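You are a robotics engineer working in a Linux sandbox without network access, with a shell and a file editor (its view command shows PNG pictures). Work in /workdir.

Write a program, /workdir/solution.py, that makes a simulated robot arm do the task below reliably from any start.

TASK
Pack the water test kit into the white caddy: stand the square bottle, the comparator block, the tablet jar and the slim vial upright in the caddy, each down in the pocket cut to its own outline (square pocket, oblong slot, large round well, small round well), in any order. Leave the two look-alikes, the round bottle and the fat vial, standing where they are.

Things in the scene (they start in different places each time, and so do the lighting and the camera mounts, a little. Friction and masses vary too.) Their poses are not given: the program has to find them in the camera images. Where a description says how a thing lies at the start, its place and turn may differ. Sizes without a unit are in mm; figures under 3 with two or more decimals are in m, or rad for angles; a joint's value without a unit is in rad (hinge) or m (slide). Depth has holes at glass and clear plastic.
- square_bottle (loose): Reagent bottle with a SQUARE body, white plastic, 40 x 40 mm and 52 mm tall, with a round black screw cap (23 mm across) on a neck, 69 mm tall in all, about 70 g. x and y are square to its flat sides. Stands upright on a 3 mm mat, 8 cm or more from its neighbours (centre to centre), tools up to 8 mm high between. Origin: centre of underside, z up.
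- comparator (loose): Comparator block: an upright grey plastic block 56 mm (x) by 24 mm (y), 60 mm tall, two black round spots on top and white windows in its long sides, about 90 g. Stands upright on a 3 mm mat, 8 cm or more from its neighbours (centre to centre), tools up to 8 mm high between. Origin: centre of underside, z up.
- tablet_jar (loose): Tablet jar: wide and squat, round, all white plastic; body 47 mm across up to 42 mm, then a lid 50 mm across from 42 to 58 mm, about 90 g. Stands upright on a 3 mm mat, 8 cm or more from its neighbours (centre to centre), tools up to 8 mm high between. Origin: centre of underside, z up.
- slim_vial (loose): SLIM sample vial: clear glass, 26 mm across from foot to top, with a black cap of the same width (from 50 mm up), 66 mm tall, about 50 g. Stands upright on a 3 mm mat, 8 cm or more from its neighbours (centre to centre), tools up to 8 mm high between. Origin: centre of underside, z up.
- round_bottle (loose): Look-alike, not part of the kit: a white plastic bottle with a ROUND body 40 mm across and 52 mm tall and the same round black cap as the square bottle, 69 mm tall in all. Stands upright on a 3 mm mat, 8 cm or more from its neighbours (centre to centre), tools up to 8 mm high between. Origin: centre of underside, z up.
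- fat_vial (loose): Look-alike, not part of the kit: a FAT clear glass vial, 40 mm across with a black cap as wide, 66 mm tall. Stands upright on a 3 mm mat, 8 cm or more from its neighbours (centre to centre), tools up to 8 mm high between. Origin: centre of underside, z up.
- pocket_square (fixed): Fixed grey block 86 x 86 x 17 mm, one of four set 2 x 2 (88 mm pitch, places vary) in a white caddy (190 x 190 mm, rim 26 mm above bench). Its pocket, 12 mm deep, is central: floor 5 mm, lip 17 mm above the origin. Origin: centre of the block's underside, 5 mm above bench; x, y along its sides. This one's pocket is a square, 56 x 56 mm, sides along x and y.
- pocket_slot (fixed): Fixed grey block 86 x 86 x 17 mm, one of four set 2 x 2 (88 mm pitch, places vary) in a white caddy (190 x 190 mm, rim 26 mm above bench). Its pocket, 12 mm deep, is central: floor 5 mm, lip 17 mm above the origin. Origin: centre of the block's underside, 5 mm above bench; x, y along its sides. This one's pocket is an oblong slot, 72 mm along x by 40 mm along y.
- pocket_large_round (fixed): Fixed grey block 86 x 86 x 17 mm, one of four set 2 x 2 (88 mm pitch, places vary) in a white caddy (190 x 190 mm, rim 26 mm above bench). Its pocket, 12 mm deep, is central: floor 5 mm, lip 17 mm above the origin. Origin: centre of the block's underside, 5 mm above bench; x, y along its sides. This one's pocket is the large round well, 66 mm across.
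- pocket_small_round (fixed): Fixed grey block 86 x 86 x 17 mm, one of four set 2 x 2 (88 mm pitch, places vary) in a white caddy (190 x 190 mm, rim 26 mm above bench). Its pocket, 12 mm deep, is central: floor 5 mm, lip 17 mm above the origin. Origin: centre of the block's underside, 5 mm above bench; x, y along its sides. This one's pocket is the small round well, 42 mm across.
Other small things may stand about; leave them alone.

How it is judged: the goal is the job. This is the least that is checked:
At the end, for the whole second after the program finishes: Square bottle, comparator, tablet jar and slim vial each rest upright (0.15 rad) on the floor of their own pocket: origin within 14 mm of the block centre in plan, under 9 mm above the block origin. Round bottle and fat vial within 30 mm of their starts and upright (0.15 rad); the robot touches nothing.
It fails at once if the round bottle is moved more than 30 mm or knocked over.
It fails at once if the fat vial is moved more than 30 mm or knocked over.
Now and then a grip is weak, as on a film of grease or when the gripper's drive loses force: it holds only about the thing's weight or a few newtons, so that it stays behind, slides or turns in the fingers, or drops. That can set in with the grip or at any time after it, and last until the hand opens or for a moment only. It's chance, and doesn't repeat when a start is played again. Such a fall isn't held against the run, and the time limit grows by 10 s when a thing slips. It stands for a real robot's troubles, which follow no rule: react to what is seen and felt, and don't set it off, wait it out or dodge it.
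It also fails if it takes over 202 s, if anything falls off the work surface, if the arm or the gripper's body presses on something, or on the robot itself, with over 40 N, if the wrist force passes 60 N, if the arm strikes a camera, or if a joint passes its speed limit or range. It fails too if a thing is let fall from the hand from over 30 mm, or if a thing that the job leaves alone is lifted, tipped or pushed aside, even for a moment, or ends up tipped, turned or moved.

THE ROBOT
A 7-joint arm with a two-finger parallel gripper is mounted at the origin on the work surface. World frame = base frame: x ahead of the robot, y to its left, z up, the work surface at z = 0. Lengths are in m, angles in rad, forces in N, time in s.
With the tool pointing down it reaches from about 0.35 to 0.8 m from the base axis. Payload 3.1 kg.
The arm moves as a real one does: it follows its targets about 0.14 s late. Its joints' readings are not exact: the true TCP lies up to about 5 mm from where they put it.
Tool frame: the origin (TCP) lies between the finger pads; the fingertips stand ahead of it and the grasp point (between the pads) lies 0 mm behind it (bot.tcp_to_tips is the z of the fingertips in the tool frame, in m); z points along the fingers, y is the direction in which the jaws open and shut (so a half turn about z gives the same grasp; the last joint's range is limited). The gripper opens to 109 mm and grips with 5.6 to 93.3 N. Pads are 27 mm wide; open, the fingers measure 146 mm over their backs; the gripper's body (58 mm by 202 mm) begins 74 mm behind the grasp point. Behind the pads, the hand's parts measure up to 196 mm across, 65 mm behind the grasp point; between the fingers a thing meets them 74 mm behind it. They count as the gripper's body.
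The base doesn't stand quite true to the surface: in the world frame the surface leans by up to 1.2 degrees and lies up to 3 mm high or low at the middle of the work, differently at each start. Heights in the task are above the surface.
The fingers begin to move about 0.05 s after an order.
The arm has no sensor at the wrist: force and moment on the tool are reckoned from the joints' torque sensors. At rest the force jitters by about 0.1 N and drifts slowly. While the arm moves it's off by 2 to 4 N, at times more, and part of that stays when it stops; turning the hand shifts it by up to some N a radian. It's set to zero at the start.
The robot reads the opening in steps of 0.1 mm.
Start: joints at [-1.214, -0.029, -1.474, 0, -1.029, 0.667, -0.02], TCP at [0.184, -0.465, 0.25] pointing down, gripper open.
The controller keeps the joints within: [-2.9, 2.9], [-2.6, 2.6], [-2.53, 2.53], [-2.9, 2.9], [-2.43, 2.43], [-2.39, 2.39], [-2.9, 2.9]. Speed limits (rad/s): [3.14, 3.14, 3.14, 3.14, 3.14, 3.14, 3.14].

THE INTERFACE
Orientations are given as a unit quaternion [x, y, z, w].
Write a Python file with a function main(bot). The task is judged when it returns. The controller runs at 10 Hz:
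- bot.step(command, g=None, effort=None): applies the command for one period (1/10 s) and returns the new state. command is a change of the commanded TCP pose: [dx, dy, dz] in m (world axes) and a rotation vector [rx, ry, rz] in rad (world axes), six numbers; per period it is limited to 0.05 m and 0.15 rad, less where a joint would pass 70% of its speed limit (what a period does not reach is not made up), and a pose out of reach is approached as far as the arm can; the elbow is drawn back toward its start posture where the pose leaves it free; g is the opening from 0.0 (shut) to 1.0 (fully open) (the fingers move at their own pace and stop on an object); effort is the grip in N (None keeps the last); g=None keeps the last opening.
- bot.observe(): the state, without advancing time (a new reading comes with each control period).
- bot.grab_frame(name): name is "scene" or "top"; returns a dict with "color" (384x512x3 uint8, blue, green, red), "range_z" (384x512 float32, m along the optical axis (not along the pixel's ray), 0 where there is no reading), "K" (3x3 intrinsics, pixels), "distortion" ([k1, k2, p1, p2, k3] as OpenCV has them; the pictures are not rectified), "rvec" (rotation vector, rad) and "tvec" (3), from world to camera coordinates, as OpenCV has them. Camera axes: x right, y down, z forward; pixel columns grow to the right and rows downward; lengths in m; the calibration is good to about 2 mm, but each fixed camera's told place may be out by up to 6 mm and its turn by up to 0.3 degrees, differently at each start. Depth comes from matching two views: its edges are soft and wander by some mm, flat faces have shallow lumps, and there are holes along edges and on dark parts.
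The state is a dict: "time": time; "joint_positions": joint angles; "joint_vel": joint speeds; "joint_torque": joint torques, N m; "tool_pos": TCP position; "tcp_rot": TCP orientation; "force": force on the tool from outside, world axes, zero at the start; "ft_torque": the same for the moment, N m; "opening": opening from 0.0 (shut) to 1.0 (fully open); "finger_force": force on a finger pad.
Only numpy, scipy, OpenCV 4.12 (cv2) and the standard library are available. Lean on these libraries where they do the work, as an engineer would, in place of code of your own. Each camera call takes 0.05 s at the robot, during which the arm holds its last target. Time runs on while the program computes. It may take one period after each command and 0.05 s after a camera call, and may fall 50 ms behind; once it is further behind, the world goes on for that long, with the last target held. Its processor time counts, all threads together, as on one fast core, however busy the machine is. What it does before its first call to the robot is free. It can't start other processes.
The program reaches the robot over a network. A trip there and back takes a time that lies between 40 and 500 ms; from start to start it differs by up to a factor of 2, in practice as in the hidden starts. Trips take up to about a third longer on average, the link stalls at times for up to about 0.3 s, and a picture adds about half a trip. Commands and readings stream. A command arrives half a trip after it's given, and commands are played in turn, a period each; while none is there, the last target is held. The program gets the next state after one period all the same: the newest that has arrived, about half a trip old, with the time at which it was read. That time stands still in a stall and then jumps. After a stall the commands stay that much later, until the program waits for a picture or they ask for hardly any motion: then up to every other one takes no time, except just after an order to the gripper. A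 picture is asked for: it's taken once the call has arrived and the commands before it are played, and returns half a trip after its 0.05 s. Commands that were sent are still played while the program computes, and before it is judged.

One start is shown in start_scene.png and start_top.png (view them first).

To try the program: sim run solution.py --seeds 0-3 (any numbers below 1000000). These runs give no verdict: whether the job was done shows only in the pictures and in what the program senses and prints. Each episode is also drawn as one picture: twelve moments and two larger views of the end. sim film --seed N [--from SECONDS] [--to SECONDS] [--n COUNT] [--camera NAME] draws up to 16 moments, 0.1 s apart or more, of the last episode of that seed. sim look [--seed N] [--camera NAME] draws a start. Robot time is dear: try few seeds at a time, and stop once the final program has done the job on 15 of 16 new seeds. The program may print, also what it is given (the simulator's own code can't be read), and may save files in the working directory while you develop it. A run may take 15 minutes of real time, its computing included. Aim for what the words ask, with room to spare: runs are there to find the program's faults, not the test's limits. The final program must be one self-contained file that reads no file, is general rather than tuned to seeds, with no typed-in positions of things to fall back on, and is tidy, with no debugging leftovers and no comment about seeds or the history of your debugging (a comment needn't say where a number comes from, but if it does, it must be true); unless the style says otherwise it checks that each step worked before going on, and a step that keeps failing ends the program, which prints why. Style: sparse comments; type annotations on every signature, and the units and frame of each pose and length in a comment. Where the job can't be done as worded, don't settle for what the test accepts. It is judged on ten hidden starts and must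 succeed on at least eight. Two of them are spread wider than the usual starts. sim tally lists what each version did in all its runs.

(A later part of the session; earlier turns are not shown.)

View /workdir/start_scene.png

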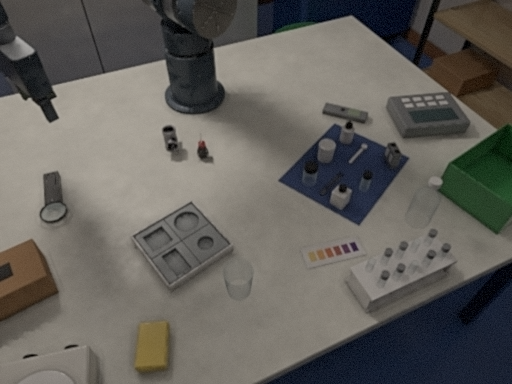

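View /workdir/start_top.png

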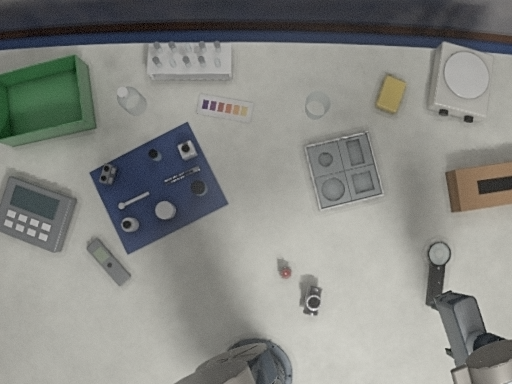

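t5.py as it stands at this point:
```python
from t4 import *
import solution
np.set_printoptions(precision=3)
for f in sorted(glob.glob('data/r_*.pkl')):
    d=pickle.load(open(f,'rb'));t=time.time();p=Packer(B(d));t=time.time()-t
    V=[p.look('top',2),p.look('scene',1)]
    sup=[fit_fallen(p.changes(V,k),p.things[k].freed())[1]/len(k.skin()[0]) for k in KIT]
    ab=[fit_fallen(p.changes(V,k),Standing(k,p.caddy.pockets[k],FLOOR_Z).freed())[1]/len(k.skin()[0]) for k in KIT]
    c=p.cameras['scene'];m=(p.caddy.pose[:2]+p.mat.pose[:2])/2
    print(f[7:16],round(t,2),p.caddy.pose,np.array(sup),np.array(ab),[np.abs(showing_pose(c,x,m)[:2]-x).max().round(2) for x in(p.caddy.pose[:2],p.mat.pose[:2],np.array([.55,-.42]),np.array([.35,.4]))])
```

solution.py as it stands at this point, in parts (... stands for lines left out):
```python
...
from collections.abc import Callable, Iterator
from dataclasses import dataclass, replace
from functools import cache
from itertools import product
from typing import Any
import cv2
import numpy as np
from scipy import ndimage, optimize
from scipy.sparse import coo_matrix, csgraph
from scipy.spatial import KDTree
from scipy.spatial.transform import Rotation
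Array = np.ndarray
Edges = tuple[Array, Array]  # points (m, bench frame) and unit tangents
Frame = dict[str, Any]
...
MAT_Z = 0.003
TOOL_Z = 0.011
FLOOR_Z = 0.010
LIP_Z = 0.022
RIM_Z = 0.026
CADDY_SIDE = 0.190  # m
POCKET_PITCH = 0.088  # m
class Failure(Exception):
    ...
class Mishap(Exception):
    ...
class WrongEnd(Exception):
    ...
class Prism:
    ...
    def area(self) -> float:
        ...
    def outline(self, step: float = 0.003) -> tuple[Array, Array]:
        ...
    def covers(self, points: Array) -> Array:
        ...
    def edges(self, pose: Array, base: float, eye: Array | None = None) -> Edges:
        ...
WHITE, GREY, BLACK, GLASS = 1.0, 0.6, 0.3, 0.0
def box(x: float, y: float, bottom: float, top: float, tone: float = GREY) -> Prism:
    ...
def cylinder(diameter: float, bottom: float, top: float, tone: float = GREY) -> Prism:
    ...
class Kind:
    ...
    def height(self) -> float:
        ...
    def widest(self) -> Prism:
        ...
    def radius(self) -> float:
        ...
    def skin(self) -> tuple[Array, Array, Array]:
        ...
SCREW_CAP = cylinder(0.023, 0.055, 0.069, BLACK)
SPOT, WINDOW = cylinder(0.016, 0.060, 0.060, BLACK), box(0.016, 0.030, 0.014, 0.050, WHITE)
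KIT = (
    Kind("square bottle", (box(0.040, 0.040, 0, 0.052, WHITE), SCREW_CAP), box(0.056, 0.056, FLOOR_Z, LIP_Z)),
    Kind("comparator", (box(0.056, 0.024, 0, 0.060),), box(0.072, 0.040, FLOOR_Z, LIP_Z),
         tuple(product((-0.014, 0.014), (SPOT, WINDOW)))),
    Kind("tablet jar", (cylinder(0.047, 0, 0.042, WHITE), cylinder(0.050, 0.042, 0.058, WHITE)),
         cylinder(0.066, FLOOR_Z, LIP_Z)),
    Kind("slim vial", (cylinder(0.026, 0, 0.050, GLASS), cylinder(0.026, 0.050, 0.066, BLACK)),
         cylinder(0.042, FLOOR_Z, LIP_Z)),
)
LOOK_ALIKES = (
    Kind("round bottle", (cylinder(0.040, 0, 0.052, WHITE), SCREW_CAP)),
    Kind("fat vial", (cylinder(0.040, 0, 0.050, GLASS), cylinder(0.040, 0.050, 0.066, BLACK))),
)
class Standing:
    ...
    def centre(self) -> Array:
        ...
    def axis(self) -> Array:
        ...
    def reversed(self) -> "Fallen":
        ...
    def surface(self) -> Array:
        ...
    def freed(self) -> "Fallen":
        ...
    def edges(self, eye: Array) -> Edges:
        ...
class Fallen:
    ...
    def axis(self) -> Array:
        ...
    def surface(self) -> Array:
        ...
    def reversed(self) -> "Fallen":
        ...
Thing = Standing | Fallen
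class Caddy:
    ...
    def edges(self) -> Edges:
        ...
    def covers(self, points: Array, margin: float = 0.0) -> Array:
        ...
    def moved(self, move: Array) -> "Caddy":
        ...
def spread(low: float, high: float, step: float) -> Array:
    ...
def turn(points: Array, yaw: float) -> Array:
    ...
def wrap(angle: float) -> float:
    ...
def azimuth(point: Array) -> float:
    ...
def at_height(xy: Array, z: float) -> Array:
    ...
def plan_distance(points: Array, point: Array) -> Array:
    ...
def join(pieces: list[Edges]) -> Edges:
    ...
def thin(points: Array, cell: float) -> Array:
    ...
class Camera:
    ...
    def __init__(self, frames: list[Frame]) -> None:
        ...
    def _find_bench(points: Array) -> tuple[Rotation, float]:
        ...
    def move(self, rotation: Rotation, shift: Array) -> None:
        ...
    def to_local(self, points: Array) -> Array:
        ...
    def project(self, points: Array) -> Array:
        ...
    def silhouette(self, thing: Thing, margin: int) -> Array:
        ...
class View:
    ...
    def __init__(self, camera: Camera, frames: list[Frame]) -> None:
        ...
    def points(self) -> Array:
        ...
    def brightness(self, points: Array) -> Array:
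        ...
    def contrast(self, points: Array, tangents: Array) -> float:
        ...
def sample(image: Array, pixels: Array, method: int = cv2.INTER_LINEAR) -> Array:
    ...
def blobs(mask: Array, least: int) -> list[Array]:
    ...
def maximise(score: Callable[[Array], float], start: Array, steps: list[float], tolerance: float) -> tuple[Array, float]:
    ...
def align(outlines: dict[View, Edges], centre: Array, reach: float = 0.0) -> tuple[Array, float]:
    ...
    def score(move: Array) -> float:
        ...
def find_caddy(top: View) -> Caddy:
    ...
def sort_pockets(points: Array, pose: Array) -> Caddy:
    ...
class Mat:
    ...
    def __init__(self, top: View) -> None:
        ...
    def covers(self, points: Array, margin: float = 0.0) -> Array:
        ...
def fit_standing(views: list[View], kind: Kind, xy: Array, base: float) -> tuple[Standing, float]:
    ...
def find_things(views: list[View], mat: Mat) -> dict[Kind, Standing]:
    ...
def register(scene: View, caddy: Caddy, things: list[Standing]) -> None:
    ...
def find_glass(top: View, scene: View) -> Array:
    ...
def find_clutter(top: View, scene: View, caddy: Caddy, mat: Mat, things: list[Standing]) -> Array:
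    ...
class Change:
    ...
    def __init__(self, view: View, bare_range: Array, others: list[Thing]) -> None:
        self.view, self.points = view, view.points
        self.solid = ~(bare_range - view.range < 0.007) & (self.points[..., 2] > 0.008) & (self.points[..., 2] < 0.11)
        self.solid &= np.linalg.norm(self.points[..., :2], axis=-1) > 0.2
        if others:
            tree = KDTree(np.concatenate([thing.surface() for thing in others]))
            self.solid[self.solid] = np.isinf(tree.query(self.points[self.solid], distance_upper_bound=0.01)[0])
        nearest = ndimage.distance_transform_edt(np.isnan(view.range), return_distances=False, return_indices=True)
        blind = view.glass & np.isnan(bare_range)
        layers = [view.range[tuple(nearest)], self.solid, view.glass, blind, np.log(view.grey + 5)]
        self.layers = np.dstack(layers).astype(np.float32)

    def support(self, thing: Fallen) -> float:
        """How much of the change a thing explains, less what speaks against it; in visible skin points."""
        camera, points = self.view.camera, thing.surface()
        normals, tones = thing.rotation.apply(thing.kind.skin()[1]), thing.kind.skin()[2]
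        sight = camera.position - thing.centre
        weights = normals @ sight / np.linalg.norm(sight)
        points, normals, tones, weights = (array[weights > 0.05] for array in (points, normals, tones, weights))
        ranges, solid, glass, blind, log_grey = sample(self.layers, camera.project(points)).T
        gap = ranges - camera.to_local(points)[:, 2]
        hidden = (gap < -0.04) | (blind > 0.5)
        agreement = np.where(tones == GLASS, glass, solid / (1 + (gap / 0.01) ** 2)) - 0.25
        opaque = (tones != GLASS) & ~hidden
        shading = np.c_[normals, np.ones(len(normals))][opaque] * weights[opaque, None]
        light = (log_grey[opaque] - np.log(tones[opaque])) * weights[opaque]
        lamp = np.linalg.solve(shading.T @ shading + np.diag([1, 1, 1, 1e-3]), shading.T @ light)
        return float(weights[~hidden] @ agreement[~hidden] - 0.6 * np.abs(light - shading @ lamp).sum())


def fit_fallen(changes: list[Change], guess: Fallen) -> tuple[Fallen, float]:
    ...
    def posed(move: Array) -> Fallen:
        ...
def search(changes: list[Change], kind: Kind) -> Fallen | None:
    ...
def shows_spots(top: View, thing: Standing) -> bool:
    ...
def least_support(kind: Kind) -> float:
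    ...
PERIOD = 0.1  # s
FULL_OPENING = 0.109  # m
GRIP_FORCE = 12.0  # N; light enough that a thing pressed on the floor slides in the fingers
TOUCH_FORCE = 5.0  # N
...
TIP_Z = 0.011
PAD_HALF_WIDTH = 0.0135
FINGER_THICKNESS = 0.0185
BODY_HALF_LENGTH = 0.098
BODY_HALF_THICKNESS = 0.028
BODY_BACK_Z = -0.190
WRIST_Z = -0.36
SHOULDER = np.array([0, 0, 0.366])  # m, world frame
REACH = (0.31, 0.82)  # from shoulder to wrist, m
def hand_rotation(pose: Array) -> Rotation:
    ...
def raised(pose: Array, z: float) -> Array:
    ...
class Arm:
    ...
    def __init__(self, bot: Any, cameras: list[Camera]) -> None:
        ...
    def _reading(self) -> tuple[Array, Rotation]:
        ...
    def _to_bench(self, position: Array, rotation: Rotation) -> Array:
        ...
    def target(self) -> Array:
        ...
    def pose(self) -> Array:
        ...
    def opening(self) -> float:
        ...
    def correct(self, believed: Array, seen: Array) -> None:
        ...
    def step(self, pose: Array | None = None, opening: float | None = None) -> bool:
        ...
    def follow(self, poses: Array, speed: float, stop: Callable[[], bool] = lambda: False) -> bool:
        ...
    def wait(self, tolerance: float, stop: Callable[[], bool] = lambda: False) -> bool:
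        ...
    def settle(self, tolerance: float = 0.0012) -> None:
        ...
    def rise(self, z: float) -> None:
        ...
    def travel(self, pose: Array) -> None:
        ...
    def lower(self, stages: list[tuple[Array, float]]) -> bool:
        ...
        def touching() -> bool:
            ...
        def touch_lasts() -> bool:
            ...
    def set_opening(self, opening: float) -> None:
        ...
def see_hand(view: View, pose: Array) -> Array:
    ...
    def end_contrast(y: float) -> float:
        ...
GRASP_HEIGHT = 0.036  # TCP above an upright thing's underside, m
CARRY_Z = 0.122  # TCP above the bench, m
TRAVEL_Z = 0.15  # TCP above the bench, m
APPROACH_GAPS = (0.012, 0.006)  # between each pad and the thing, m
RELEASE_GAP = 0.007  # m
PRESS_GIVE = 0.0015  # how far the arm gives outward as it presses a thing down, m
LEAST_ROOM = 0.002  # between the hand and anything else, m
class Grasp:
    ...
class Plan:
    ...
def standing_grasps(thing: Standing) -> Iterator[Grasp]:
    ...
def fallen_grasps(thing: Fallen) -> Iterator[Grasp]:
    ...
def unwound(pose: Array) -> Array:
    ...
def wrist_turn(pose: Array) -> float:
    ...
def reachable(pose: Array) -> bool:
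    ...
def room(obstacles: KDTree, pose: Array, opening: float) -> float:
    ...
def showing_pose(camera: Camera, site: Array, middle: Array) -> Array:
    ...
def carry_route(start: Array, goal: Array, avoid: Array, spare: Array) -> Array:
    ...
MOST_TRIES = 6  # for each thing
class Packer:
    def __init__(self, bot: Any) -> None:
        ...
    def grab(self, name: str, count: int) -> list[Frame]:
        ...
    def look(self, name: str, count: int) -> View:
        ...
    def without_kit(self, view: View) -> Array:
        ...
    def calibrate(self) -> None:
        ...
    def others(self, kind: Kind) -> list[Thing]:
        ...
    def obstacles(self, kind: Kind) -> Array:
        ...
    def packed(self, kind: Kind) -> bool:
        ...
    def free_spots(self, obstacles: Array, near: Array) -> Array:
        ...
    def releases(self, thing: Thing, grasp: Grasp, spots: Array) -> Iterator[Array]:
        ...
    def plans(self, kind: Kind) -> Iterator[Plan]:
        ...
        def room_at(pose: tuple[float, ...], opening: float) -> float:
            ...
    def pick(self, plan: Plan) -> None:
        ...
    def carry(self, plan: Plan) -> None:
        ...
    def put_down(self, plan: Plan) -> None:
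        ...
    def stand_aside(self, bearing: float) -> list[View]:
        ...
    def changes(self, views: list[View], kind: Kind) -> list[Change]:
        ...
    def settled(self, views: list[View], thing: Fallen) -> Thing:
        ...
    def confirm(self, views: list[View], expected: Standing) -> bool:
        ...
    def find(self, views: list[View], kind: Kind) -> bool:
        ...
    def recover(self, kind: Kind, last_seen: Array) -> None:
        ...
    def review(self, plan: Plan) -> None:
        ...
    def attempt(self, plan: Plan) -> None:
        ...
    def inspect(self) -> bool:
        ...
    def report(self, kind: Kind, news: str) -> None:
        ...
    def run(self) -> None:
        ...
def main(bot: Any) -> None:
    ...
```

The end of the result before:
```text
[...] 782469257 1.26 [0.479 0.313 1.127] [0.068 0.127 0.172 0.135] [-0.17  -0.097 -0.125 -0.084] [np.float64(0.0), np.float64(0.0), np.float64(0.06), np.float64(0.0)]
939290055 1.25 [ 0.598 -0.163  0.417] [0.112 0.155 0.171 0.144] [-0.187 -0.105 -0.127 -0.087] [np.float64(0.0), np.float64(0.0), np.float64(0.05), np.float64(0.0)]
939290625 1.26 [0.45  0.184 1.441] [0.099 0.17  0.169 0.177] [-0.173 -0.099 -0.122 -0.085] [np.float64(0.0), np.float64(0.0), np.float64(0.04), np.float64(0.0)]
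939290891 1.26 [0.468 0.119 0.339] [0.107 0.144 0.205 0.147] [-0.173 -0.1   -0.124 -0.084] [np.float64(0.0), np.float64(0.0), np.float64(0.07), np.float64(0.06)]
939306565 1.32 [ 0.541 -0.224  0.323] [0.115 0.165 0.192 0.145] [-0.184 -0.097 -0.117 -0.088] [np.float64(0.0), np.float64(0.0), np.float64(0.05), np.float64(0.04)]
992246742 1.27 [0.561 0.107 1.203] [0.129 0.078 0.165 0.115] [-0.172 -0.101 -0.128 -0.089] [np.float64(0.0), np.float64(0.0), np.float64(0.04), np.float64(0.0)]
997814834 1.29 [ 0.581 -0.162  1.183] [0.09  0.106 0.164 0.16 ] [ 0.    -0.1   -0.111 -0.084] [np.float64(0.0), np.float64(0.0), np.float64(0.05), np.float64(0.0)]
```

```bash
cd /workdir; python3 - <<'E'
s=open('solution.py').read()
def R(a,b):
    global s
    assert s.count(a)==1,a
    s=s.replace(a,b)
R("- 0.6 * np.abs(light","- 0.4 * np.abs(light")
R('''        self.solid = ~(bare_range - view.range < 0.007) & (self.points[..., 2] > 0.008) & (self.points[..., 2] < 0.11)
        self.solid &= np.linalg.norm(self.points[..., :2], axis=-1) > 0.2
''','''        robot = ndimage.binary_dilation(self.points[..., 2] > 0.11, iterations=5)
        robot |= np.linalg.norm(self.points[..., :2], axis=-1) < 0.2
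        self.solid = ~(bare_range - view.range < 0.007) & (self.points[..., 2] > 0.008) & ~robot
''')
open('solution.py','w').write(s)
E
OMP_NUM_THREADS=1 python3 t5.py | cut -c1-100 | sed -n '1,7p'; sim run solution.py --seeds 100-105 | tee out/b.log
```

```text
423572343 1.35 [ 0.515 -0.205  1.23 ] [0.08  0.132 0.198 0.137] [-0.147 -0.089 -0.112 -0.084] [np.fl
423580586 1.33 [0.418 0.308 0.226] [0.107 0.155 0.18  0.122] [-0.152 -0.094 -0.108 -0.083] [np.float
423592579 1.42 [0.479 0.313 1.127] [0.093 0.14  0.179 0.14 ] [-0.122 -0.096 -0.117 -0.083] [np.float
423679037 1.43 [ 0.593 -0.261  1.482] [0.119 0.137 0.187 0.178] [-0.156 -0.091 -0.121 -0.086] [np.fl
546570491 1.42 [0.492 0.196 1.241] [0.117 0.158 0.179 0.142] [-0.156 -0.088  0.    -0.084] [np.float
632699406 1.39 [ 0.484 -0.218  1.113] [0.113 0.086 0.163 0.107] [-0.142 -0.092 -0.12  -0.089] [np.fl
763738486 1.54 [0.642 0.136 1.406] [0.087 0.145 0.198 0.155] [-0.148 -0.09  -0.114 -0.083] [np.float
seed 100: ran (90.6 s, 2.94 s of it while the program computed)
  peaks (forces smoothed over 0.04 s; joint_speed as a share of its limit): {'wrist_N': 26.18, 'joint_speed': 0.6}
  printed:
     87.5 s  square bottle: upright in its pocket, 1.7 mm off centre
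     87.5 s  comparator: upright in its pocket, 1.5 mm off centre
     87.5 s  tablet jar: upright in its pocket, 1.1 mm off centre
     87.5 s  slim vial: upright in its pocket, 2.0 mm off centre
     87.5 s  round bottle: outline 0.1 mm from where it was
     87.5 s  fat vial: outline 0.1 mm from where it was
    The kit is packed.
seed 101: ran (92.0 s, 2.88 s of it while the program computed)
  peaks (forces smoothed over 0.04 s; joint_speed as a share of its limit): {'wrist_N': 22.81, 'joint_speed': 0.46}
  printed:
     89.0 s  square bottle: upright in its pocket, 3.7 mm off centre
     89.0 s  comparator: upright in its pocket, 0.9 mm off centre
     89.0 s  tablet jar: upright in its pocket, 2.8 mm off centre
     89.0 s  slim vial: upright in its pocket, 0.5 mm off centre
     89.0 s  round bottle: outline 0.0 mm from where it was
     89.0 s  fat vial: outline 0.1 mm from where it was
    The kit is packed.
seed 102: ran (106.09 s, 3.92 s of it while the program computed)
  peaks (forces smoothed over 0.04 s; joint_speed as a share of its limit): {'wrist_N': 24.11, 'joint_speed': 0.37}
  printed:
     19.1 s  tablet jar: it slipped out of the fingers
     22.4 s  tablet jar: standing outside its pocket
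    103.3 s  square bottle: upright in its pocket, 0.7 mm off centre
    103.3 s  comparator: upright in its pocket, 0.5 mm off centre
    103.3 s  tablet jar: upright in its pocket, 2.2 mm off centre
    103.3 s  slim vial: upright in its pocket, 3.2 mm off centre
    103.3 s  round bottle: outline 0.0 mm from where it was
    103.3 s  fat vial: outline 0.2 mm from where it was
    The kit is packed.
seed 103: ran (96.29 s, 2.88 s of it while the program computed)
  peaks (forces smoothed over 0.04 s; joint_speed as a share of its limit): {'wrist_N': 26.01, 'joint_speed': 0.33}
  printed:
     93.1 s  square bottle: upright in its pocket, 1.0 mm off centre
     93.1 s  comparator: upright in its pocket, 1.4 mm off centre
     93.1 s  tablet jar: upright in its pocket, 2.1 mm off centre
     93.1 s  slim vial: upright in its pocket, 5.0 mm off centre
     93.1 s  round bottle: outline 0.2 mm from where it was
     93.1 s  fat vial: outline 0.1 mm from where it was
    The kit is packed.
seed 104: ran (112.95 s, 3.58 s of it while the program computed)
  peaks (forces smoothed over 0.04 s; joint_speed as a share of its limit): {'wrist_N': 26.8, 'joint_speed': 0.37}
  printed:
     40.7 s  tablet jar: it slipped out of the fingers
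     44.6 s  tablet jar: standing outside its pocket
    109.4 s  square bottle: upright in its pocket, 0.8 mm off centre
    109.4 s  comparator: upright in its pocket, 1.8 mm off centre
    109.4 s  tablet jar: upright in its pocket, 2.4 mm off centre
    109.4 s  slim vial: upright in its pocket, 0.6 mm off centre
    109.4 s  round bottle: outline 0.2 mm from where it was
    109.4 s  fat vial: outline 0.2 mm from where it was
    The kit is packed.
seed 105: ran (97.56 s, 3.15 s of it while the program computed)
  peaks (forces smoothed over 0.04 s; joint_speed as a share of its limit): {'wrist_N': 26.7, 'joint_speed': 0.54}
  printed:
     94.3 s  square bottle: upright in its pocket, 3.0 mm off centre
     94.3 s  comparator: upright in its pocket, 0.9 mm off centre
     94.3 s  tablet jar: upright in its pocket, 0.9 mm off centre
     94.3 s  slim vial: upright in its pocket, 3.6 mm off centre
     94.3 s  round bottle: outline 0.1 mm from where it was
     94.3 s  fat vial: outline 0.1 mm from where it was
    The kit is packed.
seed 100 drawn, picture: /workdir/pics/film_30_100.png
seed 101 drawn, picture: /workdir/pics/film_30_101.png
seed 102 drawn, picture: /workdir/pics/film_30_102.png
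seed 103 drawn, picture: /workdir/pics/film_30_103.png
seed 104 drawn, picture: /workdir/pics/film_30_104.png
seed 105 drawn, picture: /workdir/pics/film_30_105.png
6 run
```

View /workdir/pics/film_30_104.png

```bash
cd /workdir; sed -n '/^# -* the arm/,$p' solution.py; awk 'length>120{print FILENAME": "FNR": "length}' solution.py; python3 -m pyflakes solution.py; wc -l solution.py
```

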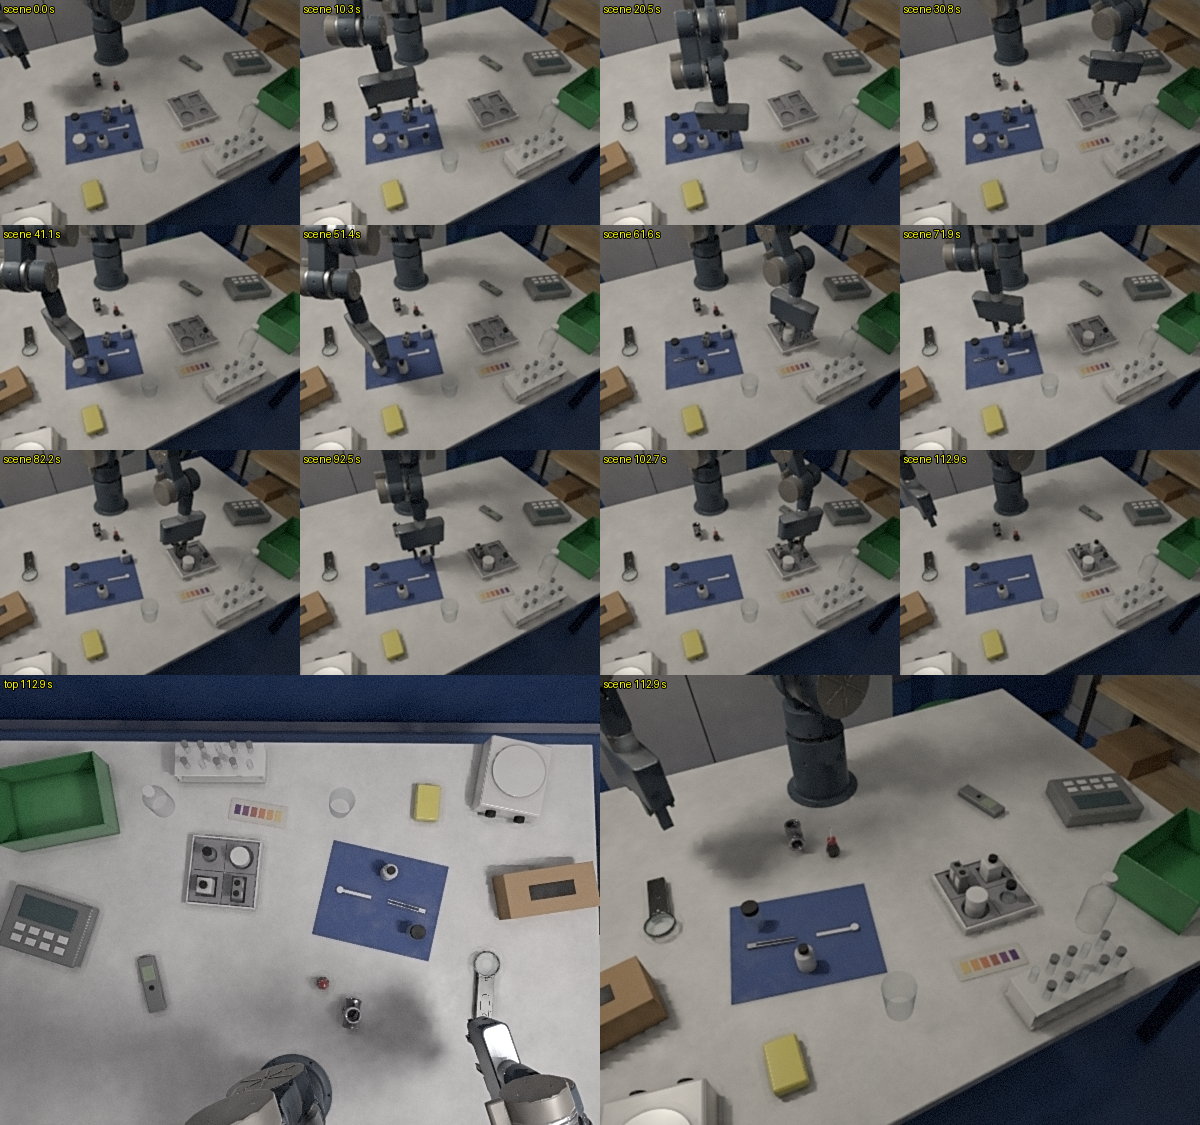

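```text
# ---------------------------------------------------------------- the arm

PERIOD = 0.1  # s
FULL_OPENING = 0.109  # m
GRIP_FORCE = 12.0  # N; light enough that a thing pressed on the floor slides in the fingers
TOUCH_FORCE = 5.0  # N
# The hand in the tool frame, m.
TIP_Z = 0.011
PAD_HALF_WIDTH = 0.0135
FINGER_THICKNESS = 0.0185
BODY_HALF_LENGTH = 0.098
BODY_HALF_THICKNESS = 0.028
BODY_BACK_Z = -0.190
WRIST_Z = -0.36
SHOULDER = np.array([0, 0, 0.366])  # m, world frame
REACH = (0.31, 0.82)  # from shoulder to wrist, m


def hand_rotation(pose: Array) -> Rotation:
    """Tool to bench. The jaws close across the yaw direction; a positive pitch swings the fingertips toward it."""
    return Rotation.from_euler("ZY", [pose[3], np.pi - pose[4]])


def raised(pose: Array, z: float) -> Array:
    """A hand pose with the TCP `z` m above the bench."""
    return np.r_[pose[:2], z, pose[3:]]


class Arm:
    """Moves the hand in the bench frame."""

    def __init__(self, bot: Any, cameras: list[Camera]) -> None:
        self.bot = bot
        self.state = bot.observe()
        self.lean = Rotation.concatenate([camera.lean for camera in cameras]).mean()
        self.matrix = self.lean.as_matrix()  # bench to world, followed by self.shift (m)
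        self.shift = np.array([0, 0, np.mean([camera.rise for camera in cameras])])
        self.holding = False
        self.sent = self._reading()

    def _reading(self) -> tuple[Array, Rotation]:
        """TCP position (m) and rotation in the world frame."""
        return np.array(self.state["tool_pos"]), Rotation.from_quat(self.state["tcp_rot"])

    def _to_bench(self, position: Array, rotation: Rotation) -> Array:
        axes = (self.lean.inv() * rotation).as_matrix()
        point = np.linalg.solve(self.matrix, position - self.shift)
        yaw = azimuth(point) + wrap(azimuth(axes[:, 1]) - np.pi / 2 - azimuth(point))
        return np.r_[point, yaw, np.arcsin(turn(axes[:, 2], -yaw)[0])]

    @property
    def target(self) -> Array:
        return self._to_bench(*self.sent)

    @property
    def pose(self) -> Array:
        return self._to_bench(*self._reading())

    @property
    def opening(self) -> float:
        return self.state["opening"] * FULL_OPENING

    def correct(self, believed: Array, seen: Array) -> None:
        """Refit the bench-to-world map from two TCP places (m, bench frame), as believed and as seen."""
        span = seen[1] - seen[0]
        error = believed[1] - believed[0] - span
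        stretch = np.outer(error, span) + np.outer([-error[1], error[0], 0], [-span[1], span[0], 0])
        change = np.eye(3) + stretch / (span @ span)
        self.shift = self.shift + self.matrix @ (believed[0] - change @ seen[0])
        self.matrix = self.matrix @ change

    def step(self, pose: Array | None = None, opening: float | None = None) -> bool:
        """Send a hand pose or an opening (m), or just wait a period. True if a fresh reading came."""
        command, before = np.zeros(6), self.state["time"]
        if pose is not None:
            position, rotation = self.matrix @ pose[:3] + self.shift, self.lean * hand_rotation(pose)
            command = np.r_[position - self.sent[0], (rotation * self.sent[1].inv()).as_rotvec()]
            self.sent = position, rotation
        self.state = self.bot.step(command, None if opening is None else opening / FULL_OPENING, GRIP_FORCE)
        if self.holding and self.opening < 0.008:
            self.holding = False
            raise Mishap("it slipped out of the fingers")
        return self.state["time"] > before

    def follow(self, poses: Array, speed: float, stop: Callable[[], bool] = lambda: False) -> bool:
        """Run through hand poses at up to `speed` (m/s), easing in and out. True if `stop` cut it short."""
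        path = np.vstack([self.target, poses])
        legs = np.diff(path, axis=0)
        turn_rate = 0.7 if np.abs(path[:, 4]).max() > 0.1 else 1.1  # rad/s
        seconds = np.maximum(np.linalg.norm(legs[:, :3], axis=1) / speed, np.linalg.norm(legs[:, 3:], axis=1) / turn_rate)
        clock = np.r_[0, np.cumsum(seconds + 1e-9)]
        pace = np.convolve(np.ones(int(np.ceil(clock[-1] / PERIOD))), np.hanning(int(4 + 16 * speed))[1:-1])
        for moment in np.cumsum(pace) / pace.sum() * clock[-1]:
            self.step(np.array([np.interp(moment, clock, column) for column in path.T]))
            if stop():
                return True
        return False

    def wait(self, tolerance: float, stop: Callable[[], bool] = lambda: False) -> bool:
        """Wait until the TCP is within `tolerance` (m) of its target (True), or rests elsewhere, or `stop` holds."""
        rested = 0
        for _ in range(50):
            if self.step():
                rested = rested + 1 if np.abs(self.state["joint_vel"]).max() < 0.01 else 0
            position, rotation = self._reading()
            if stop() or rested >= 10:
                break
            if max(np.linalg.norm(position - self.sent[0]), (rotation * self.sent[1].inv()).magnitude() / 6) < tolerance:
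                return True
        return False

    def settle(self, tolerance: float = 0.0012) -> None:
        """Bring the TCP to within `tolerance` (m) of its target, making up for motion that the controller left out."""
        goal = self.target
        for _ in range(3):
            if self.wait(tolerance):
                return
            self.sent = self._reading()
            self.follow(goal, 0.05)
        raise Failure(f"the arm does not reach {goal.round(3)}")

    def rise(self, z: float) -> None:
        """Go straight up to `z` m above the bench, unless nearly there."""
        if self.target[2] < z - 0.02:
            self.follow(raised(self.target, z), 0.2)

    def travel(self, pose: Array) -> None:
        """Rise to the height of a hand pose, then swing about the base to it."""
        self.rise(pose[2])
        start = self.target
        path = np.linspace(start, pose, 20)
        radius, angle = np.linspace(*([np.hypot(*end[:2]), azimuth(end)] for end in (start, pose)), 20).T
        path[:, 0], path[:, 1] = radius * np.cos(angle), radius * np.sin(angle)
        self.follow(path, 0.4)

    def lower(self, stages: list[tuple[Array, float]]) -> bool:
        """Go down through (hand pose, m/s) stages from rest. On a touch, stop, ease off and return True."""
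        idle = self.state["force"][2]

        def touching() -> bool:
            return self.state["force"][2] - idle > TOUCH_FORCE

        def touch_lasts() -> bool:
            for _ in range(4):
                self.step()
            if not touching():
                return False
            self.follow(raised(self.target, self.pose[2]), 0.04)
            return True

        for pose, speed in stages:
            while self.follow(pose, speed, touching):
                if touch_lasts():
                    return True
        self.wait(0.0012, touching)
        return touching() and touch_lasts()

    def set_opening(self, opening: float) -> None:
        """Order an opening (m) and wait until the fingers get there or stop on something."""
        self.holding = False
        start, history = self.opening, []
        self.step(opening=opening)
        for _ in range(30):
            if self.step():
                history.append(self.opening)
            stopped = len(history) >= 3 and np.ptp(history[-3:]) < 0.0004 and abs(self.opening - start) > 0.002
            if stopped or abs(self.opening - opening) < 0.001:
                return


def see_hand(view: View, pose: Array) -> Array:
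    """Where the TCP is (m, bench frame), from a view of the hand's broad side at about the given hand pose."""
    rotation = hand_rotation(pose)
    side = np.sign(rotation.inv().apply(view.camera.position - pose[:3])[0])
    cloud = (view.points - pose[:3]) @ rotation.as_matrix()
    cloud = cloud[np.linalg.norm(cloud - [0, 0, -0.13], axis=-1) < 0.15]
    offset = np.zeros(3)  # m, tool frame
    for band in (0.025, 0.008):
        x, y, z = (cloud - offset).T
        face = (np.abs(side * x - BODY_HALF_THICKNESS) < band) & (np.abs(y) < 0.07) & (np.abs(z + 0.135) < 0.03)
        back = (np.abs(z - BODY_BACK_Z) < band) & (np.abs(np.abs(y) - 0.06) < 0.022) & (np.abs(side * x - 0.006) < 0.012)
        if face.sum() < 100 or back.sum() < 15:
            raise Failure("the hand is not where the camera expects it")
        offset += [np.median(x[face]) - side * BODY_HALF_THICKNESS, 0, np.median(z[back]) - BODY_BACK_Z]

    def end_contrast(y: float) -> float:
        end = np.array([[side * 0.016, y, z] for z in spread(-0.17, -0.1, 0.003)])
        return view.contrast(rotation.apply(end + offset) + pose[:3], rotation.apply([[0, 0, 1]] * len(end)))

    offset[1] = max(spread(-0.025, 0.025, 0.0005),
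                    key=lambda y: end_contrast(y - BODY_HALF_LENGTH) * end_contrast(y + BODY_HALF_LENGTH))
    return pose[:3] + rotation.apply(offset)


# ---------------------------------------------------------------- planning

GRASP_HEIGHT = 0.036  # TCP above an upright thing's underside, m
CARRY_Z = 0.122  # TCP above the bench, m
TRAVEL_Z = 0.15  # TCP above the bench, m
APPROACH_GAPS = (0.012, 0.006)  # between each pad and the thing, m
RELEASE_GAP = 0.007  # m
PRESS_GIVE = 0.0015  # how far the arm gives outward as it presses a thing down, m
LEAST_ROOM = 0.002  # between the hand and anything else, m


@dataclass(frozen=True)
class Grasp:
    pose: Array  # hand pose
    width: float  # across the jaws, m
    swing: float = 0.0  # pitch to add before putting the thing down
    penalty: float = 0.0  # in m of room


@dataclass(frozen=True)
class Plan:
    thing: Thing
    grasp: Grasp
    opening: float  # on the way in, m
    leave: Array  # hand pose
    merit: float  # in m of room


def standing_grasps(thing: Standing) -> Iterator[Grasp]:
    body = thing.kind.widest
    for quarter in np.arange(0, 4, 1 / 6 if body.round else 1):
        width = body.size[1 - int(quarter) % 2]
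        for extra in (0.0, 0.007):
            pose = np.r_[thing.pose[:2], thing.base + GRASP_HEIGHT + extra, thing.pose[2] + quarter * np.pi / 2, 0]
            yield Grasp(pose, width, penalty=0.3 * (width - min(body.size)) + extra)


def fallen_grasps(thing: Fallen) -> Iterator[Grasp]:
    """Grasps with the jaws closing along the level line that the thing has tipped about."""
    body, axes = thing.kind.widest, thing.rotation.as_matrix()
    level = int(np.argmin(np.abs(axes[2, :2])))
    heading = azimuth(thing.axis) if body.round else azimuth(axes[:, level]) + np.pi / 2
    for yaw in (heading, heading + np.pi):
        along = turn(thing.axis, -yaw)
        tilt = float(np.arctan2(along[0], along[2]))
        to_side = tilt - np.copysign(np.pi / 2, tilt)
        if abs(tilt) < 0.7:
            options = [(-tilt, tilt, 0.0), (0.0, tilt, 0.03)]
        elif abs(tilt) < 2.0:
            options = [(-tilt / 3, tilt, 0.0), (-tilt / 2, tilt, 0.002), (0.0, to_side, 0.08)]
        else:
            options = [(-to_side / 3, to_side, 0.0), (-to_side / 2, to_side, 0.002)]
        for (pitch, swing, penalty), extra in product(options, (0.0, 0.005, 0.01)):
            point = thing.centre + (0.039 - thing.kind.height / 2) * thing.axis * (1 if abs(tilt) < 2.0 else -1)
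            corner = TIP_Z * np.cos(pitch) + PAD_HALF_WIDTH * abs(np.sin(pitch))
            point[2] = max(point[2], corner + MAT_Z + 0.003) + extra
            yield Grasp(np.r_[point, yaw, pitch], body.size[level], swing, penalty + extra)


def unwound(pose: Array) -> Array:
    """The same hand pose with the yaw within half a turn of the arm's direction."""
    return np.r_[pose[:3], azimuth(pose) + wrap(pose[3] - azimuth(pose)), pose[4]]


def wrist_turn(pose: Array) -> float:
    return abs(pose[3] - azimuth(pose))


def reachable(pose: Array) -> bool:
    wrist = hand_rotation(pose).apply([0, 0, WRIST_Z]) + pose[:3] - SHOULDER
    return REACH[0] < np.hypot(*wrist[:2]) and np.linalg.norm(wrist) < REACH[1] and wrist_turn(pose) < 2.5 - abs(pose[4]) / 2


def room(obstacles: KDTree, pose: Array, opening: float) -> float:
    """Least distance (m) from the obstacles to the fingers, the hand and the wrist; height counts double."""
    near = obstacles.data[obstacles.query_ball_point(pose[:3], 0.16 + 0.3 * abs(pose[4]))]
    rotation = hand_rotation(pose).as_matrix()
    local = ((near - pose[:3]) @ rotation)[:, None]
    corners = np.array([[PAD_HALF_WIDTH, opening / 2 + FINGER_THICKNESS, TIP_Z], [0.029, 0.101, -0.065], [0.1, 0.1, -0.27]])
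    gaps = (local - np.clip(local, corners * [-1, -1, 0] - [0, 0, 1], corners)) @ rotation.T
    return float(np.linalg.norm(gaps * [1, 1, 2], axis=-1).min(initial=1.0))


def showing_pose(camera: Camera, site: Array, middle: Array) -> Array:
    """A hand pose broadside to a camera and wholly in its picture, between `site` and `middle` (m, bench frame)."""
    corners = np.array(list(product([0], (-0.12, 0.12), (0, BODY_BACK_Z - 0.03))))
    for xy in np.linspace(site, middle, 10):
        pose = np.r_[xy, TRAVEL_Z, azimuth(camera.position[:2] - xy), 0]
        pixels = camera.project(hand_rotation(pose).apply(corners) + pose[:3])
        if np.all((pixels > 0) & (pixels < camera.rays.shape[1::-1])):
            return pose
    raise Failure("the scene camera cannot see the hand over the work")


def carry_route(start: Array, goal: Array, avoid: Array, spare: Array) -> Array:
    """A smooth plan route (m, bench frame) that keeps away from `avoid` points and further from `spare` points."""
    cell = 0.01
    low = np.minimum(start, goal) - 0.2
    shape = tuple(((np.maximum(start, goal) + 0.2 - low) / cell).astype(int))
    grid = low + cell * np.indices(shape).reshape(2, -1).T
    radius = np.linalg.norm(grid, axis=1)
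    cost = 1 + 50 * ((radius < 0.36) | (radius > 0.75))
    for points, weight, fade in ((avoid, 12, 0.03), (spare, 40, 0.04)):
        distance = KDTree(points[:, :2]).query(grid, distance_upper_bound=4 * fade)[0]
        cost = cost + weight * np.exp(-(distance / fade) ** 2 / 2)
    tree = KDTree(grid)
    a, b = tree.query_pairs(2.3 * cell, output_type="ndarray").T
    graph = coo_matrix((np.linalg.norm(grid[a] - grid[b], axis=1) * (cost[a] + cost[b]), (a, b)), shape=(len(grid),) * 2)
    first, last = tree.query([start, goal])[1]
    onward = csgraph.dijkstra(graph, directed=False, indices=last, return_predecessors=True)[1]
    nodes = [first]
    while nodes[-1] != last:
        nodes.append(onward[nodes[-1]])
    route = np.r_[[start] * 4, grid[nodes[1:-1]], [goal] * 4]
    return ndimage.gaussian_filter1d(route, 1.2, axis=0, mode="nearest", radius=3)


# ---------------------------------------------------------------- the job

MOST_TRIES = 6  # for each thing


class Packer:
    def __init__(self, bot: Any) -> None:
        self.bot = bot
        frames = {name: self.grab(name, 3) for name in ("top", "scene")}
        self.cameras = {name: Camera(shots) for name, shots in frames.items()}
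        top, scene = (View(self.cameras[name], shots) for name, shots in frames.items())
        self.caddy, self.mat = find_caddy(top), Mat(top)
        register(scene, self.caddy, list(find_things([top], self.mat).values()))
        standing = find_things([top, scene], self.mat)
        self.things: dict[Kind, Thing] = dict(standing)
        self.clutter = find_clutter(top, scene, self.caddy, self.mat, list(standing.values()))  # m, bench frame
        self.bare_ranges = [self.without_kit(view) for view in (top, scene)]
        self.arm = Arm(bot, list(self.cameras.values()))

    def grab(self, name: str, count: int) -> list[Frame]:
        return [self.bot.grab_frame(name) for _ in range(count)]

    def look(self, name: str, count: int) -> View:
        return View(self.cameras[name], self.grab(name, count))

    def without_kit(self, view: View) -> Array:
        """A view's ranges (m) with the kit things taken off the mat."""
        camera = view.camera
        mat_range = (MAT_Z - camera.position[2]) / (camera.rays @ camera.rotation.as_matrix()[2])
        return np.where(np.any([camera.silhouette(self.things[kind], 3) for kind in KIT], axis=0), mat_range, view.range)

    def calibrate(self) -> None:
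        """Show the hand to the scene camera over the caddy and over the mat."""
        believed, seen = [], []
        sites = sorted((self.caddy.pose[:2], self.mat.pose[:2]), key=azimuth)
        for site in sites:
            self.arm.travel(showing_pose(self.cameras["scene"], site, np.mean(sites, axis=0)))
            self.arm.settle()
            view = self.look("scene", 2)
            self.arm.step()
            believed.append(self.arm.pose[:3])
            seen.append(see_hand(view, self.arm.pose))
        self.arm.correct(np.array(believed), np.array(seen))

    def others(self, kind: Kind) -> list[Thing]:
        return [thing for thing in self.things.values() if thing.kind != kind]

    def obstacles(self, kind: Kind) -> Array:
        return np.concatenate([self.clutter] + [thing.surface() for thing in self.others(kind)])

    def packed(self, kind: Kind) -> bool:
        thing = self.things[kind]
        return (isinstance(thing, Standing) and thing.base == FLOOR_Z
                and plan_distance(thing.pose, self.caddy.pockets[kind]) < 0.012)

    def free_spots(self, obstacles: Array, near: Array) -> Array:
        """A few places (m, bench frame) on the bare bench, well clear of everything and handy to `near`."""
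        spots = np.array([turn(np.array([r, 0]), a) for r, a in product(spread(0.44, 0.68, 0.03), spread(-1, 1, 0.05))])
        spots = spots[~self.mat.covers(spots, 0.04)]
        space = KDTree(obstacles[:, :2]).query(spots)[0]
        return spots[np.argsort(0.1 * plan_distance(spots, near) - np.minimum(space, 0.1))[:8]]

    def releases(self, thing: Thing, grasp: Grasp, spots: Array) -> Iterator[Array]:
        """Hand poses that put a thing in its pocket or, if the hand or the thing is tilted, down on a free spot."""
        pitch = grasp.pose[4] + grasp.swing
        held = turn(np.vstack([thing.centre, thing.surface()]) - grasp.pose[:3], -grasp.pose[3])
        held = Rotation.from_euler("y", -grasp.swing).apply(held)  # m, from the TCP, x along the hand's yaw
        height = -held[:, 2].min()
        if abs(pitch) < 1e-6 and thing.axis[2] > np.cos(0.7):
            body, pocket = thing.kind.widest, self.caddy.pockets[thing.kind]
            aim = pocket[:2] * (1 - PRESS_GIVE / np.linalg.norm(pocket[:2]))
            for quarter in np.arange(0, 4, 1 / 6 if body.round else 1):
                if body.size[1 - int(quarter) % 2] == grasp.width:
                    yaw = pocket[2] + quarter * np.pi / 2
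                    yield unwound(np.r_[aim - turn(held[0, :2], yaw), FLOOR_Z + height, yaw, 0])
        else:
            for spot, side in product(spots, (-1, 1)):
                yield np.r_[spot, height, azimuth(spot) + side * np.pi / 2, pitch]

    def plans(self, kind: Kind) -> Iterator[Plan]:
        """All ways to move a thing on, rated by the room round the hand and by how little the wrist turns."""
        thing, points = self.things[kind], self.obstacles(kind)
        obstacles, standing = KDTree(points), isinstance(thing, Standing)
        spots = np.empty((0, 2)) if standing else self.free_spots(points, thing.centre)

        @cache
        def room_at(pose: tuple[float, ...], opening: float) -> float:
            return room(obstacles, np.array(pose), opening) if reachable(np.array(pose)) else 0.0

        for grasp, gap in product(standing_grasps(thing) if standing else fallen_grasps(thing), APPROACH_GAPS):
            take, opening = unwound(grasp.pose), grasp.width + 2 * gap
            take_room = room_at(tuple(take), opening)
            for leave in self.releases(thing, grasp, spots) if take_room > LEAST_ROOM else ():
                leave_room = room_at(tuple(leave.round(5)), grasp.width + 2 * RELEASE_GAP)
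                if leave_room > LEAST_ROOM:
                    turning = abs(take[3] - leave[3]) + (wrist_turn(take) + wrist_turn(leave)) / 2
                    merit = min(take_room, 0.03) + min(leave_room, 0.02) + 3 * min(take_room, leave_room, 0.012)
                    merit += 3 * gap - 0.002 * turning - grasp.penalty
                    yield Plan(thing, replace(grasp, pose=take), opening, leave, merit)

    def pick(self, plan: Plan) -> None:
        arm, take, width = self.arm, plan.grasp.pose, plan.grasp.width
        arm.rise(TRAVEL_Z)
        arm.step(opening=plan.opening)
        arm.travel(raised(take, TRAVEL_Z))
        arm.follow(raised(take, plan.thing.surface()[:, 2].max() + 0.03), 0.2)
        arm.settle(0.002)
        speed = 0.08 if isinstance(plan.thing, Standing) else 0.03
        if arm.lower([(take, speed)]) and arm.pose[2] > take[2] + 0.008:
            raise Mishap("the fingers met something on the way down")
        arm.set_opening(0.0)
        felt, kind = arm.opening, plan.thing.kind
        foot = kind.parts[0].size[0]
        wrong_end = foot - 0.002 < felt < foot < kind.widest.size[0] and plan.thing.axis[2] > -0.5
        if wrong_end or abs(felt - width) > 0.006:
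            arm.set_opening(plan.opening)
            raise WrongEnd if wrong_end else Mishap(f"the fingers closed to {felt * 1000:.0f} mm")
        arm.holding = True
        arm.follow(raised(take, take[2] + 0.006), 0.012)  # a quick start would drag it sideways before it lifts
        arm.follow(raised(take, CARRY_Z), 0.12)

    def carry(self, plan: Plan) -> None:
        obstacles = self.obstacles(plan.thing.kind)
        spare = np.concatenate([self.things[kind].surface() for kind in LOOK_ALIKES])
        route = carry_route(plan.grasp.pose[:2], plan.leave[:2], obstacles[obstacles[:, 2] > 0.04], spare)
        path = np.linspace(self.arm.target, raised(plan.leave, CARRY_Z), len(route))
        path[:, :2] = route
        self.arm.follow(path, 0.2)

    def put_down(self, plan: Plan) -> None:
        """Feel for the floor from well above it, since the thing may have slid down in the fingers."""
        arm, leave = self.arm, plan.leave
        arm.follow(raised(leave, leave[2] + 0.045), 0.1)
        arm.settle()
        speed = 0.025 if abs(arm.opening - plan.grasp.width) < 0.005 else 0.008
        arm.lower([(raised(leave, leave[2] + 0.005), speed), (raised(leave, leave[2] - 0.006), 0.008)])
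        arm.set_opening(plan.grasp.width + 2 * RELEASE_GAP)
        if arm.opening < plan.grasp.width + RELEASE_GAP:
            raise Failure(f"the fingers do not let go of the {plan.thing.kind.name}")

    def stand_aside(self, bearing: float) -> list[View]:
        """Swing the arm to a bearing about the base and look with both cameras."""
        pose = np.r_[turn(np.array([0.47, 0]), bearing), TRAVEL_Z, bearing, 0]
        self.arm.travel(pose)
        return [self.look("top", 2), self.look("scene", 1)]

    def changes(self, views: list[View], kind: Kind) -> list[Change]:
        return [Change(view, bare, self.others(kind)) for view, bare in zip(views, self.bare_ranges)]

    def settled(self, views: list[View], thing: Fallen) -> Thing:
        """The thing as a standing one, placed by its edges, if it is upright."""
        if thing.axis[2] < -np.cos(0.7) and thing.kind.parts[-1].tone != BLACK:
            thing = thing.reversed()  # its shape hardly tells its ends apart; the spots or the grip will
        if thing.axis[2] < np.cos(0.17):
            return thing
        if self.caddy.covers(thing.centre):
            base = FLOOR_Z if thing.centre[2] - thing.kind.height / 2 < FLOOR_Z + 0.004 else LIP_Z
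        else:
            base = MAT_Z if self.mat.covers(thing.centre) else 0.0
        standing = fit_standing(views, thing.kind, thing.centre[:2], base)[0]
        return standing if shows_spots(views[0], standing) else standing.reversed()

    def confirm(self, views: list[View], expected: Standing) -> bool:
        """True, and noted, if a thing stands upright about where it is expected."""
        kind = expected.kind
        fit, score = fit_fallen(self.changes(views, kind), expected.freed())
        thing = self.settled(views, fit)
        if score < least_support(kind) or isinstance(thing, Fallen) or plan_distance(thing.pose, expected.pose) > 0.012:
            return False
        self.things[kind] = thing
        return True

    def find(self, views: list[View], kind: Kind) -> bool:
        fit = search(self.changes(views, kind), kind)
        if fit is not None:
            self.things[kind] = self.settled(views, fit)
        return fit is not None

    def recover(self, kind: Kind, last_seen: Array) -> None:
        """Find a thing that is not where it should be, and any other that it may have knocked."""
        side = 1 if azimuth(last_seen) < 0 else -1
        for bearing in (1.2 * side, -1.2 * side):
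            views = self.stand_aside(bearing)
            if self.find(views, kind):
                for other in self.others(kind):
                    near = min(plan_distance(other.centre, p) for p in (last_seen, self.things[kind].centre)) < 0.11
                    if other.kind in KIT and near and not (isinstance(other, Standing) and self.confirm(views, other)):
                        self.find(views, other.kind)
                return
        raise Failure(f"the {kind.name} is nowhere to be seen")

    def review(self, plan: Plan) -> None:
        """See how a thing stands after it has been let go."""
        kind, place = plan.thing.kind, plan.leave
        side = 1 if azimuth(self.mat.pose) > azimuth(place) else -1
        views = self.stand_aside(azimuth(place) + 0.75 * side)
        in_pocket = self.caddy.covers(place) and self.confirm(views, Standing(kind, self.caddy.pockets[kind], FLOOR_Z))
        if not in_pocket and not self.find(views, kind):
            self.recover(kind, place)

    def attempt(self, plan: Plan) -> None:
        kind = plan.thing.kind
        try:
            self.pick(plan)
            self.carry(plan)
            self.put_down(plan)
        except WrongEnd:
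            self.things[kind] = plan.thing.reversed()
            self.report(kind, "it is the other way up")
        except Mishap as mishap:
            self.report(kind, str(mishap))
            self.recover(kind, self.arm.pose)
        else:
            self.review(plan)
        if not self.packed(kind):
            self.report(kind, "standing outside its pocket" if isinstance(self.things[kind], Standing) else "not upright")

    def inspect(self) -> bool:
        """Look over the finished work with the arm out of the way. True if all four things are still packed."""
        views = self.stand_aside(np.copysign(1.25, azimuth(self.arm.target)))
        for kind in KIT:
            if not self.confirm(views, self.things[kind]) and not self.find(views, kind):
                raise Failure(f"the {kind.name} is nowhere to be seen")
            if self.packed(kind):
                offset = plan_distance(self.things[kind].pose, self.caddy.pockets[kind])
                self.report(kind, f"upright in its pocket, {offset * 1000:.1f} mm off centre")
        for thing in (self.things[kind] for kind in LOOK_ALIKES):
            shift = plan_distance(fit_standing(views, thing.kind, thing.pose[:2], MAT_Z)[0].pose, thing.pose)
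            self.report(thing.kind, f"outline {shift * 1000:.1f} mm from where it was")
        return all(self.packed(kind) for kind in KIT)

    def report(self, kind: Kind, news: str) -> None:
        print(f"{self.arm.state['time']:5.1f} s  {kind.name}: {news}")

    def run(self) -> None:
        self.calibrate()
        tries = dict.fromkeys(KIT, 0)
        while not (all(self.packed(kind) for kind in KIT) and self.inspect()):
            waiting = [kind for kind in KIT if not self.packed(kind)]
            plan = max((plan for kind in waiting for plan in self.plans(kind)), key=lambda p: p.merit, default=None)
            if plan is None:
                raise Failure("no safe grasp for the " + " or the ".join(kind.name for kind in waiting))
            kind = plan.thing.kind
            if tries[kind] == MOST_TRIES:
                raise Failure(f"the {kind.name} is not in its pocket after {MOST_TRIES} tries")
            tries[kind] += 1
            self.attempt(plan)
        print("The kit is packed.")


def main(bot: Any) -> None:
    cv2.setNumThreads(1)
    try:
        Packer(bot).run()
    except Failure as failure:
        print(f"Stopped: {failure}")
solution.py: 138: 123
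solution.py: 350: 121
solution.py: 463: 123
solution.py: 562: 125
solution.py: 577: 125
solution.py: 674: 122
solution.py: 692: 121
solution.py: 765: 121
solution.py: 849: 125
solution.py: 857: 124
solution.py: 886: 121
solution.py: 925: 121
solution.py: 1111: 122
1151 solution.py
```

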